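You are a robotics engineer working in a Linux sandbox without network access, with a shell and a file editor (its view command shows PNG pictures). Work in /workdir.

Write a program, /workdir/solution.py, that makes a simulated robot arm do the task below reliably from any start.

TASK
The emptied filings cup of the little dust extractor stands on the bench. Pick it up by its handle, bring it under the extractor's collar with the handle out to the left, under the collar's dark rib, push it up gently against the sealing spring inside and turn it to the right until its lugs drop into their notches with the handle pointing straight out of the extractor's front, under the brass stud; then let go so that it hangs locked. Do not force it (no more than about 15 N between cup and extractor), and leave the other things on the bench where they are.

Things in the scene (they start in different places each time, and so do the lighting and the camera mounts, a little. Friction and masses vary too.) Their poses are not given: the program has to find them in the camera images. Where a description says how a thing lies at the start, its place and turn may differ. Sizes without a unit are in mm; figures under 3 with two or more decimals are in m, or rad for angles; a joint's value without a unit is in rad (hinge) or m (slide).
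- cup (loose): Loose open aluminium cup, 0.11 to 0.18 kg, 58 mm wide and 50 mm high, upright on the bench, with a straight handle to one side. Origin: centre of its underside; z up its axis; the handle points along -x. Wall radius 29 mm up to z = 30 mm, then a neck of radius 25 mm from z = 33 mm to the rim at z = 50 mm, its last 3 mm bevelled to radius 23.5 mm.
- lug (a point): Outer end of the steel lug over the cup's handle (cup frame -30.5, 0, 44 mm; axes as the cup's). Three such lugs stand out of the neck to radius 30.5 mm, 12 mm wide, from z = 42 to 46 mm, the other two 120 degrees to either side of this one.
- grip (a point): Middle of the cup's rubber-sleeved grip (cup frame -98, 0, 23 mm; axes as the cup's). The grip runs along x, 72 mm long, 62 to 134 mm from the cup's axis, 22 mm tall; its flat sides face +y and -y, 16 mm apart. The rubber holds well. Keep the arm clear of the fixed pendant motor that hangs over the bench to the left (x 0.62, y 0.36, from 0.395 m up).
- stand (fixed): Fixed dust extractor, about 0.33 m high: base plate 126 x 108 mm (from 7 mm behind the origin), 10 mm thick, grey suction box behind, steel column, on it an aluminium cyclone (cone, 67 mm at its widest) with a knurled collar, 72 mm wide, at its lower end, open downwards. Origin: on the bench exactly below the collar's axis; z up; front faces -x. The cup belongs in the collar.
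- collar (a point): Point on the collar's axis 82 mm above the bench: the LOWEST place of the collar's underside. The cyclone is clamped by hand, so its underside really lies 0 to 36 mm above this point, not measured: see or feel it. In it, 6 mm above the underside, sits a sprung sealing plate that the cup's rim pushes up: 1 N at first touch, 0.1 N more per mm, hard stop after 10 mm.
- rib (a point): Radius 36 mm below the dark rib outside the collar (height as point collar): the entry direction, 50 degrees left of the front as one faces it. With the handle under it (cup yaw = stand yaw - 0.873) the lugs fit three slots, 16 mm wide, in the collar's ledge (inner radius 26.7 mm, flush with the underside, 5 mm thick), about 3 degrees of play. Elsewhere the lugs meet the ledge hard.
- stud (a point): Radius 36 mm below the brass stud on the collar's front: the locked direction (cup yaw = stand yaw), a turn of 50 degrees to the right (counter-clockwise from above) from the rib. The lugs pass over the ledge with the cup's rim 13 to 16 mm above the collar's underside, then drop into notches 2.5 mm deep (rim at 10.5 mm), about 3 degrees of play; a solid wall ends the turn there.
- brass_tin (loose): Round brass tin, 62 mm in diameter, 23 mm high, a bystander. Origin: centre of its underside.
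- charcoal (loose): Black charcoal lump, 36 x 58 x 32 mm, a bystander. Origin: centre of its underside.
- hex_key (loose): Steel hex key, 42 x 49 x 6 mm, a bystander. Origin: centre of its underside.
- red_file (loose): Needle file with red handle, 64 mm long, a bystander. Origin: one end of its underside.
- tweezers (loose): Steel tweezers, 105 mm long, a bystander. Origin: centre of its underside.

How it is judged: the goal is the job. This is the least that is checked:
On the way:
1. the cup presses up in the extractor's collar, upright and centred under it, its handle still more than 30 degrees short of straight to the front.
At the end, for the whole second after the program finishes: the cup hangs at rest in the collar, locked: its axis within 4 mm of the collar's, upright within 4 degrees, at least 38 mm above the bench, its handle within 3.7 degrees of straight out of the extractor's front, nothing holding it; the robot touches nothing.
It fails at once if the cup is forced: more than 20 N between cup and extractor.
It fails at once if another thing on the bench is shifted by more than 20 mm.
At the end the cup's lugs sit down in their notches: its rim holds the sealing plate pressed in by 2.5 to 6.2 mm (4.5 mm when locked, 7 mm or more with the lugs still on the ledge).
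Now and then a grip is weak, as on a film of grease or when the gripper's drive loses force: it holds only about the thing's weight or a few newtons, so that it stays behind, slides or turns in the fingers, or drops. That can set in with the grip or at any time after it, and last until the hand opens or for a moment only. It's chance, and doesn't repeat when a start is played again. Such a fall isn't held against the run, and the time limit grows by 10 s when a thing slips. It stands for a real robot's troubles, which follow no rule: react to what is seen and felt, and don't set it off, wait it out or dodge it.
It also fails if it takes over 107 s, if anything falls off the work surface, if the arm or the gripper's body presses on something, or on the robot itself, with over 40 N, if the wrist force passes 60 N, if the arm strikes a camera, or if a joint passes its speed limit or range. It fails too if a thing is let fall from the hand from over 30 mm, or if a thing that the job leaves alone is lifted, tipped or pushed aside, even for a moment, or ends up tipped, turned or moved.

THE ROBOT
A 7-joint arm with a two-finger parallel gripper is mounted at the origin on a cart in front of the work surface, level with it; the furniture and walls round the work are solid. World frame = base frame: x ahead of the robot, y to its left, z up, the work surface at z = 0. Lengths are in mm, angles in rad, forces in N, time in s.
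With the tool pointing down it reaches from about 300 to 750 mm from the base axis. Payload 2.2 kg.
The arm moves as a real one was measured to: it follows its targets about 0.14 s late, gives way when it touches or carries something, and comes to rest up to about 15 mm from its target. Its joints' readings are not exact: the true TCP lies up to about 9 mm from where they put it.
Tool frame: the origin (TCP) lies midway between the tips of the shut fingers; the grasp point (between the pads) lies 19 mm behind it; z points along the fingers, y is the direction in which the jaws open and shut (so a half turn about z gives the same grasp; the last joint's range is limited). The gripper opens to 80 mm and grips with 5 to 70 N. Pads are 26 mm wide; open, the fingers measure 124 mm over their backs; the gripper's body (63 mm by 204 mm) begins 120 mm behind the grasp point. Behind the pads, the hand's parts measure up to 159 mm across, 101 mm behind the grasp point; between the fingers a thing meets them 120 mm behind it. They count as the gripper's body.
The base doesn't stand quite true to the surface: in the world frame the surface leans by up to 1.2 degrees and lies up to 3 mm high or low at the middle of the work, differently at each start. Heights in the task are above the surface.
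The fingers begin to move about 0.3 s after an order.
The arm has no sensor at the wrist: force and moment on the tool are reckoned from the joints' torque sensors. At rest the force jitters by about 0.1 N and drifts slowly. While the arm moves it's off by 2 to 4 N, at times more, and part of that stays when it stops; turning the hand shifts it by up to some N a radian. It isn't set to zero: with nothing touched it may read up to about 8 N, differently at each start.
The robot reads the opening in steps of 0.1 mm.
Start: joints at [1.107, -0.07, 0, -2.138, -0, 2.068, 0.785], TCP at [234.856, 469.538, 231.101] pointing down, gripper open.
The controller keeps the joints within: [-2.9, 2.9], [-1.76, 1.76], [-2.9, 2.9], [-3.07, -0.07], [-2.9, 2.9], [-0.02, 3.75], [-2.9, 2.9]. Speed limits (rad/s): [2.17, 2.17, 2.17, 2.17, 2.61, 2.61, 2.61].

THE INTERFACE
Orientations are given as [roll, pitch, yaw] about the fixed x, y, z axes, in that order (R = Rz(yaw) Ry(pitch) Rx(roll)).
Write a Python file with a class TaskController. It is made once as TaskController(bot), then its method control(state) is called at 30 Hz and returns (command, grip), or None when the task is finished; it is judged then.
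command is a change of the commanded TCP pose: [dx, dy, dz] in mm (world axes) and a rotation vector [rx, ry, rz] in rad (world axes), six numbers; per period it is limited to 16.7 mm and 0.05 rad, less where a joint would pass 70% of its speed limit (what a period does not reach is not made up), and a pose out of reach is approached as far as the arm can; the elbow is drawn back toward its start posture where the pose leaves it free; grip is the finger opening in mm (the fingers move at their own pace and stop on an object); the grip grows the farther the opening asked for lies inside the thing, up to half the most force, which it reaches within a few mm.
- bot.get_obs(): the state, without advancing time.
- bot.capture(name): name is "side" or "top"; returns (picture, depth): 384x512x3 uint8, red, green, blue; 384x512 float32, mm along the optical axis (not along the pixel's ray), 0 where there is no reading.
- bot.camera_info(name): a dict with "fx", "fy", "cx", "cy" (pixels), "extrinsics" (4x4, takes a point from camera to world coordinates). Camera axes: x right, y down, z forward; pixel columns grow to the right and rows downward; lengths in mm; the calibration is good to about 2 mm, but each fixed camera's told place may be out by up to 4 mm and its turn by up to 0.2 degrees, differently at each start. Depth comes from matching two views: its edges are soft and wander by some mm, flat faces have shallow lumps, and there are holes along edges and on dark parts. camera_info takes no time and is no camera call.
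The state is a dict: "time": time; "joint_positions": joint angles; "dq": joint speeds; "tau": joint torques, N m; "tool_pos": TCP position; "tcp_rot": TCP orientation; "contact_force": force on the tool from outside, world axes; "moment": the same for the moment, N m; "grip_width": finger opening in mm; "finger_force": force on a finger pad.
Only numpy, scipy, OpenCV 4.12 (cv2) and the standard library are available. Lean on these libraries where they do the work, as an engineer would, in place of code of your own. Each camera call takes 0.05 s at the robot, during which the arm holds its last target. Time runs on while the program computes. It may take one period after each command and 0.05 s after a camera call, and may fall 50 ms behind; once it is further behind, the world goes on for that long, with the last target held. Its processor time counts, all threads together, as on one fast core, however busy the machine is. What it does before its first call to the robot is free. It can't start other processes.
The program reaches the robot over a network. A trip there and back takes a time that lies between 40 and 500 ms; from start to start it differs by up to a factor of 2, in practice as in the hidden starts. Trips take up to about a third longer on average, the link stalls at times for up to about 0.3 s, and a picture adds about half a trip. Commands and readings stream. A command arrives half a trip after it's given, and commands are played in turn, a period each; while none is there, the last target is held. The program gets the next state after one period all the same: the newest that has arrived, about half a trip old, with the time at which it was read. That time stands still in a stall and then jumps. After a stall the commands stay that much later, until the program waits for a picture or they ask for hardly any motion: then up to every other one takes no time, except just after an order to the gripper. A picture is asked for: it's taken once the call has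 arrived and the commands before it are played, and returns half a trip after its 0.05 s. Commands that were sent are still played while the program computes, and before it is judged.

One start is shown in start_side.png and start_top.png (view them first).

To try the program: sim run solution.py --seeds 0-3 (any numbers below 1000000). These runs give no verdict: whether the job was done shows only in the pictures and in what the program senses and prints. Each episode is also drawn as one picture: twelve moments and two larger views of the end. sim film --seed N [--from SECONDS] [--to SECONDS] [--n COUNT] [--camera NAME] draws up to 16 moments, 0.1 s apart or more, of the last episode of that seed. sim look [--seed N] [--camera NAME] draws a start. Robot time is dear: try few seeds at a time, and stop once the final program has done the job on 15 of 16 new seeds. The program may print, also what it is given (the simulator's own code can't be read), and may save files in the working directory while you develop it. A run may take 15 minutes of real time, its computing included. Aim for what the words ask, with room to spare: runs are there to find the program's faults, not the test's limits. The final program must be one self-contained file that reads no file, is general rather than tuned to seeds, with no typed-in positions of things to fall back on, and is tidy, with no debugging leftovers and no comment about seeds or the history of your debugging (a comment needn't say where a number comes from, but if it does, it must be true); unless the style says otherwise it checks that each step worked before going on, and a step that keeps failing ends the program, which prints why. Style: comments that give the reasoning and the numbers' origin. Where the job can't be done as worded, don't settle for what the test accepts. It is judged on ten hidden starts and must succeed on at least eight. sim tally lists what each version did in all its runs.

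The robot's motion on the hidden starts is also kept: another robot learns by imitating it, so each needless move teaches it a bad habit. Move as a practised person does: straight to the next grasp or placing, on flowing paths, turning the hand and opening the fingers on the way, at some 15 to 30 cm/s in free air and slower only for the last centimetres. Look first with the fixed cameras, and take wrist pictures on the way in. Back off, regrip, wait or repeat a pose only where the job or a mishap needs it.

View /workdir/start_side.png

View /workdir/start_top.png

```bash
cd /workdir; ls -la; sim --help; sim run --help; sim look --help; python3 -V; python3 -c "import matplotlib; print(matplotlib.__version__)"; nproc
```

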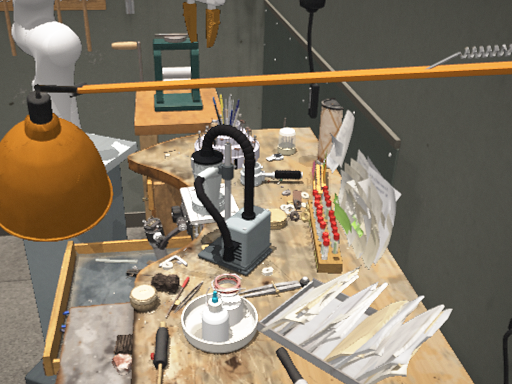

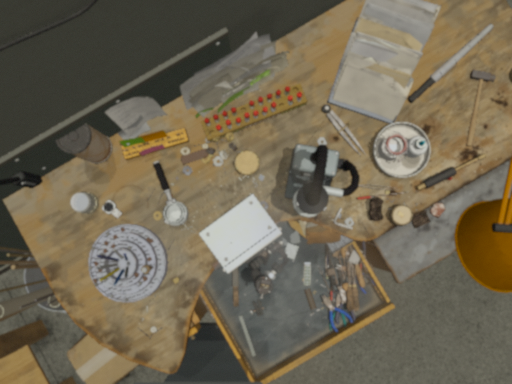

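```text
total 596
drwxr-xr-x  3 agent agent   4096 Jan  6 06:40 .
drwxr-xr-x 23 root  root    4096 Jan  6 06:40 ..
drwxr-xr-x  2 agent agent   4096 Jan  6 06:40 pics
-rw-r--r--  1 agent agent 319475 Jan  1  1970 start_side.png
-rw-r--r--  1 agent agent 275372 Jan  1  1970 start_top.png
usage: sim [-h] {run,look,film,tally} ...

positional arguments:
  {run,look,film,tally}

options:
  -h, --help            show this help message and exit
usage: sim run [-h] [--seeds SEEDS] [--film] program

positional arguments:
  program

options:
  -h, --help     show this help message and exit
  --seeds SEEDS
  --film
usage: sim look [-h] [--seed SEED] [--camera CAMERA]

options:
  -h, --help       show this help message and exit
  --seed SEED
  --camera CAMERA
Python 3.13.15
4
Traceback (most recent call last):
  File "<string>", line 1, in <module>
    import matplotlib; print(matplotlib.__version__)
    ^^^^^^^^^^^^^^^^^
ModuleNotFoundError: No module named 'matplotlib'
```

```bash
cd /workdir; mkdir -p d; cat > probe.py <<'E'
import numpy as np, pickle, time, os
class TaskController:
    def __init__(s,bot):
        s.bot=bot; o={}
        o['obs']=bot.get_obs()
        for n in('top','side'):
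            o[n]=[bot.capture(n) for _ in range(2)]; o[n+'_i']=bot.camera_info(n)
            print(bot.get_obs()['time'])
        k=len(os.listdir('d'))
        pickle.dump(o,open('d/p%d_%d.pkl'%(k,os.getpid()),'wb'))
        print(k,o['obs'],o['top_i'],o['side_i'])
    def control(s,st): return None
E
sim run probe.py --seeds 0-5; ls d pics
```

```text
seed 0: ran (2.18 s)
  peaks (forces smoothed over 0.04 s; joint_speed as a share of its limit): {'wrist_N': 0.03, 'joint_speed': 0.0}
  printed:
    0.3833
    0.8083
    2 {'time': 0.0, 'joint_positions': array([ 1.10699526e+00, -6.92255796e-02, -6.54322147e-04, -2.13745292e+00,
           -1.35878667e-08,  2.06790068e+00,  7.85009242e-01]), 'dq': array([-0.00263943, -0.0013085 , -0.00208359, -0.00055714,  0.00106915,
            0.00419739,  0.00057959]), 'tau': array([  0.50521851, -28.87555358,   0.50111219,  22.70646508,
             0.77143451,   2.08539286,  -0.09240689]), 'tool_pos': array([235.23881588, 469.5412051 , 230.88980979]), 'tcp_rot': array([-3.14154741e+00,  3.26673906e-04,  1.10633328e+00]), 'contact_force': array([ 1.58864783,  0.99788654, -1.54033831]), 'moment': array([ 0.11881058, -0.3297258 , -0.09119338]), 'finger_force': 0.0, 'grip_width': 80.497} {'fx': 562.7867242595755, 'fy': 562.7867242595755, 'cx': 250.16043338142097, 'cy': 193.90484227082501, 'extrinsics': array([[ 4.09488408e-03, -9.96442280e-01,  8.41784729e-02,
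             5.19773087e+02],
           [-9.99948891e-01, -3.30203808e-03,  9.55570257e-03,
            -1.51117630e+02],
           [-9.24374552e-03, -8.42133002e-02, -9.96404874e-01,
             1.38968950e+03],
           [ 0.00000000e+00,  0.00000000e+00,  0.00000000e+00,
             1.00000000e+00]])} {'fx': 571.854424463285, 'fy': 571.854424463285, 'cx': 248.12166128732667, 'cy': 193.24082258099867, 'extrinsics': array([[ 9.29054549e-01,  1.61570558e-01, -3.32795131e-01,
             1.04505754e+03],
           [ 3.69656988e-01, -4.40798333e-01,  8.17955097e-01,
            -1.23142331e+03],
           [-1.45380771e-02, -8.82944950e-01, -4.69251382e-01,
             6.96012966e+02],
           [ 0.00000000e+00,  0.00000000e+00,  0.00000000e+00,
             1.00000000e+00]])}
seed 1: ran (2.13 s)
  peaks (forces smoothed over 0.04 s; joint_speed as a share of its limit): {'wrist_N': 0.02, 'joint_speed': 0.0}
  printed:
    0.3667
    0.7833
    0 {'time': 0.0, 'joint_positions': array([ 1.10700100e+00, -6.92243489e-02, -6.56107798e-04, -2.13745847e+00,
            1.52245086e-06,  2.06791750e+00,  7.84997439e-01]), 'dq': array([-2.24876011e-03, -7.57923399e-05,  2.72978244e-03,  2.13505660e-03,
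            1.43146639e-03,  2.10220328e-03,  1.18680492e-03]), 'tau': array([  0.11800881, -27.72237039,   0.12754397,  23.56928579,
             0.57248487,   2.81669234,  -0.11633083]), 'tool_pos': array([235.23787   , 469.54478527, 230.88806173]), 'tcp_rot': array([-3.14154593e+00,  3.16641720e-04,  1.10634831e+00]), 'contact_force': array([-0.41927989, -2.4168539 , -0.43673879]), 'moment': array([-0.08707232,  0.02812291, -0.10917056]), 'finger_force': 0.0, 'grip_width': 80.497} {'fx': 562.7867242595755, 'fy': 562.7867242595755, 'cx': 250.16043338142097, 'cy': 193.90484227082501, 'extrinsics': array([[-1.92347366e-02, -9.98879198e-01,  4.32478061e-02,
             5.44472267e+02],
           [-9.99781421e-01,  1.88616021e-02, -9.01942420e-03,
            -1.45577322e+02],
           [ 8.19359231e-03, -4.34118393e-02, -9.99023662e-01,
             1.38528324e+03],
           [ 0.00000000e+00,  0.00000000e+00,  0.00000000e+00,
             1.00000000e+00]])} {'fx': 571.854424463285, 'fy': 571.854424463285, 'cx': 248.12166128732667, 'cy': 193.24082258099867, 'extrinsics': array([[ 9.20631406e-01,  1.74073201e-01, -3.49480093e-01,
             1.07436215e+03],
           [ 3.89591734e-01, -4.68299866e-01,  7.93040677e-01,
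            -1.21761175e+03],
           [-2.56143518e-02, -8.66252709e-01, -4.98949045e-01,
             7.22015014e+02],
           [ 0.00000000e+00,  0.00000000e+00,  0.00000000e+00,
             1.00000000e+00]])}
seed 2: ran (2.57 s)
  peaks (forces smoothed over 0.04 s; joint_speed as a share of its limit): {'wrist_N': 0.02, 'joint_speed': 0.0}
  printed:
    0.5417
    1.1667
    3 {'time': 0.0, 'joint_positions': array([ 1.10700876e+00, -6.92189444e-02, -6.62786955e-04, -2.13745412e+00,
           -4.88554200e-06,  2.06792309e+00,  7.85001321e-01]), 'dq': array([ 0.00159143,  0.00094697,  0.00161427, -0.00177103,  0.00141284,
            0.00030567,  0.00041294]), 'tau': array([-1.70410301e-01, -2.91781789e+01, -1.86387385e-01,  2.33144841e+01,
            4.48493677e-01,  2.49530532e+00, -2.74925845e-02]), 'tool_pos': array([235.24000784, 469.54711013, 230.88773801]), 'tcp_rot': array([-3.14155111e+00,  3.12102082e-04,  1.10634858e+00]), 'contact_force': array([-0.13715595,  0.28396227, -1.71189609]), 'moment': array([0.05886338, 0.11068861, 0.01056794]), 'finger_force': 0.0, 'grip_width': 80.497} {'fx': 562.7867242595755, 'fy': 562.7867242595755, 'cx': 250.16043338142097, 'cy': 193.90484227082501, 'extrinsics': array([[-2.90253596e-02, -9.96027579e-01,  8.41818924e-02,
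             5.01097952e+02],
           [-9.99404779e-01,  3.04880624e-02,  1.61420449e-02,
            -1.73228617e+02],
           [-1.86444646e-02, -8.36632569e-02, -9.96319649e-01,
             1.40946313e+03],
           [ 0.00000000e+00,  0.00000000e+00,  0.00000000e+00,
             1.00000000e+00]])} {'fx': 571.854424463285, 'fy': 571.854424463285, 'cx': 248.12166128732667, 'cy': 193.24082258099867, 'extrinsics': array([[ 9.29825617e-01,  1.66538311e-01, -3.28160499e-01,
             1.06434811e+03],
           [ 3.67949742e-01, -4.35535193e-01,  8.21536416e-01,
            -1.23462881e+03],
           [-6.10815912e-03, -8.84632176e-01, -4.66249508e-01,
             7.09160427e+02],
           [ 0.00000000e+00,  0.00000000e+00,  0.00000000e+00,
             1.00000000e+00]])}
seed 3: ran (2.13 s)
  peaks (forces smoothed over 0.04 s; joint_speed as a share of its limit): {'wrist_N': 0.02, 'joint_speed': 0.0}
  printed:
    0.3667
    0.775
    1 {'time': 0.0, 'joint_positions': array([ 1.10700334e+00, -6.92204032e-02, -7.30349213e-04, -2.13745660e+00,
            9.47813500e-06,  2.06791564e+00,  7.85003377e-01]), 'dq': array([ 2.02295980e-04,  1.58590824e-03, -2.70908102e-04, -1.07755953e-03,
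            3.76714965e-04, -1.88140359e-03,  2.34180524e-05]), 'tau': array([ 7.34110478e-01, -2.71748822e+01,  7.25529800e-01,  2.11734521e+01,
            6.26546832e-01,  1.91653948e+00, -5.66443959e-03]), 'tool_pos': array([235.26933718, 469.52880243, 230.88669197]), 'tcp_rot': array([-3.14153381e+00,  3.20582622e-04,  1.10626686e+00]), 'contact_force': array([0.91657483, 0.9668243 , 1.98121716]), 'moment': array([ 0.12338565, -0.11176475, -0.00986512]), 'finger_force': 0.0, 'grip_width': 80.497} {'fx': 562.7867242595755, 'fy': 562.7867242595755, 'cx': 250.16043338142097, 'cy': 193.90484227082501, 'extrinsics': array([[-1.24306046e-02, -9.96097317e-01,  8.73820091e-02,
             4.93674517e+02],
           [-9.99867886e-01,  1.32976881e-02,  9.34779484e-03,
            -1.62295122e+02],
           [-1.04732921e-02, -8.72542660e-02, -9.96131017e-01,
             1.40129888e+03],
           [ 0.00000000e+00,  0.00000000e+00,  0.00000000e+00,
             1.00000000e+00]])} {'fx': 571.854424463285, 'fy': 571.854424463285, 'cx': 248.12166128732667, 'cy': 193.24082258099867, 'extrinsics': array([[ 9.27572413e-01,  2.18308111e-01, -3.03234212e-01,
             1.03020477e+03],
           [ 3.71128810e-01, -4.44307452e-01,  8.15385979e-01,
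            -1.23218084e+03],
           [ 4.32761527e-02, -8.68868492e-01, -4.93147765e-01,
             7.19189395e+02],
           [ 0.00000000e+00,  0.00000000e+00,  0.00000000e+00,
             1.00000000e+00]])}
seed 4: ran (2.42 s)
  peaks (forces smoothed over 0.04 s; joint_speed as a share of its limit): {'wrist_N': 0.02, 'joint_speed': 0.0}
  printed:
    0.475
    1.0417
    4 {'time': 0.0, 'joint_positions': array([ 1.10700218e+00, -6.92242900e-02, -6.56297212e-04, -2.13744925e+00,
            2.95039153e-06,  2.06791404e+00,  7.84990400e-01]), 'dq': array([-0.00077751, -0.00147493, -0.00121092, -0.00052993,  0.00041661,
           -0.0008529 ,  0.00027649]), 'tau': array([-1.31650800e+00, -2.80668789e+01, -1.34076672e+00,  2.38863128e+01,
           -2.80072668e-02,  3.14615153e+00, -2.52630936e-01]), 'tool_pos': array([235.23836936, 469.54768639, 230.89201433]), 'tcp_rot': array([-3.14154466e+00,  3.10930930e-04,  1.10635566e+00]), 'contact_force': array([-3.38178026, -1.16570211, -0.51546531]), 'moment': array([-0.13859921,  0.51163888, -0.19454832]), 'finger_force': 0.0, 'grip_width': 80.497} {'fx': 562.7867242595755, 'fy': 562.7867242595755, 'cx': 250.16043338142097, 'cy': 193.90484227082501, 'extrinsics': array([[-3.14742909e-02, -9.96699265e-01,  7.48327718e-02,
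             5.39571540e+02],
           [-9.99453890e-01,  3.06304730e-02, -1.23974099e-02,
            -1.43716544e+02],
           [ 1.00643262e-02, -7.51821045e-02, -9.97119030e-01,
             1.38544516e+03],
           [ 0.00000000e+00,  0.00000000e+00,  0.00000000e+00,
             1.00000000e+00]])} {'fx': 571.854424463285, 'fy': 571.854424463285, 'cx': 248.12166128732667, 'cy': 193.24082258099867, 'extrinsics': array([[ 9.22180780e-01,  1.96735463e-01, -3.32983131e-01,
             1.06004380e+03],
           [ 3.86660840e-01, -4.49566043e-01,  8.05222806e-01,
            -1.21386987e+03],
           [ 8.71797279e-03, -8.71312533e-01, -4.90651064e-01,
             7.30524016e+02],
           [ 0.00000000e+00,  0.00000000e+00,  0.00000000e+00,
             1.00000000e+00]])}
seed 5: ran (2.58 s)
  peaks (forces smoothed over 0.04 s; joint_speed as a share of its limit): {'wrist_N': 0.04, 'joint_speed': 0.0}
  printed:
    0.5583
    1.1917
    5 {'time': 0.0, 'joint_positions': array([ 1.10700375e+00, -6.92249048e-02, -6.59089754e-04, -2.13746379e+00,
            3.93688724e-06,  2.06790742e+00,  7.84988753e-01]), 'dq': array([-0.00129777, -0.0022726 ,  0.00078639, -0.00023571,  0.0010094 ,
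           -0.00348693, -0.00170617]), 'tau': array([ -0.38618909, -28.73623385,  -0.4099191 ,  23.22435576,
             0.62541287,   2.77664737,   0.1653924 ]), 'tool_pos': array([235.23506294, 469.54021823, 230.88499554]), 'tcp_rot': array([-3.14154360e+00,  3.31480276e-04,  1.10635562e+00]), 'contact_force': array([-0.6267166 , -0.86259868, -0.47783984]), 'moment': array([-0.24853027,  0.09558887,  0.15924877]), 'finger_force': 0.0, 'grip_width': 80.497} {'fx': 562.7867242595755, 'fy': 562.7867242595755, 'cx': 250.16043338142097, 'cy': 193.90484227082501, 'extrinsics': array([[-1.85008346e-02, -9.95613739e-01,  9.17115129e-02,
             4.97639549e+02],
           [-9.99716194e-01,  1.97976698e-02,  1.32507698e-02,
            -1.72288959e+02],
           [-1.50083227e-02, -9.14403344e-02, -9.95697452e-01,
             1.40993685e+03],
           [ 0.00000000e+00,  0.00000000e+00,  0.00000000e+00,
             1.00000000e+00]])} {'fx': 571.854424463285, 'fy': 571.854424463285, 'cx': 248.12166128732667, 'cy': 193.24082258099867, 'extrinsics': array([[ 9.24039006e-01,  1.66434136e-01, -3.44167974e-01,
             1.07465605e+03],
           [ 3.82125558e-01, -4.29152794e-01,  8.18417948e-01,
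            -1.24049138e+03],
           [-1.14879640e-02, -8.87765486e-01, -4.60152658e-01,
             6.93543367e+02],
           [ 0.00000000e+00,  0.00000000e+00,  0.00000000e+00,
             1.00000000e+00]])}
6 run
d:
p0_869.pkl
p1_876.pkl
p2_870.pkl
p3_872.pkl
p4_909.pkl
p5_912.pkl

pics:
```

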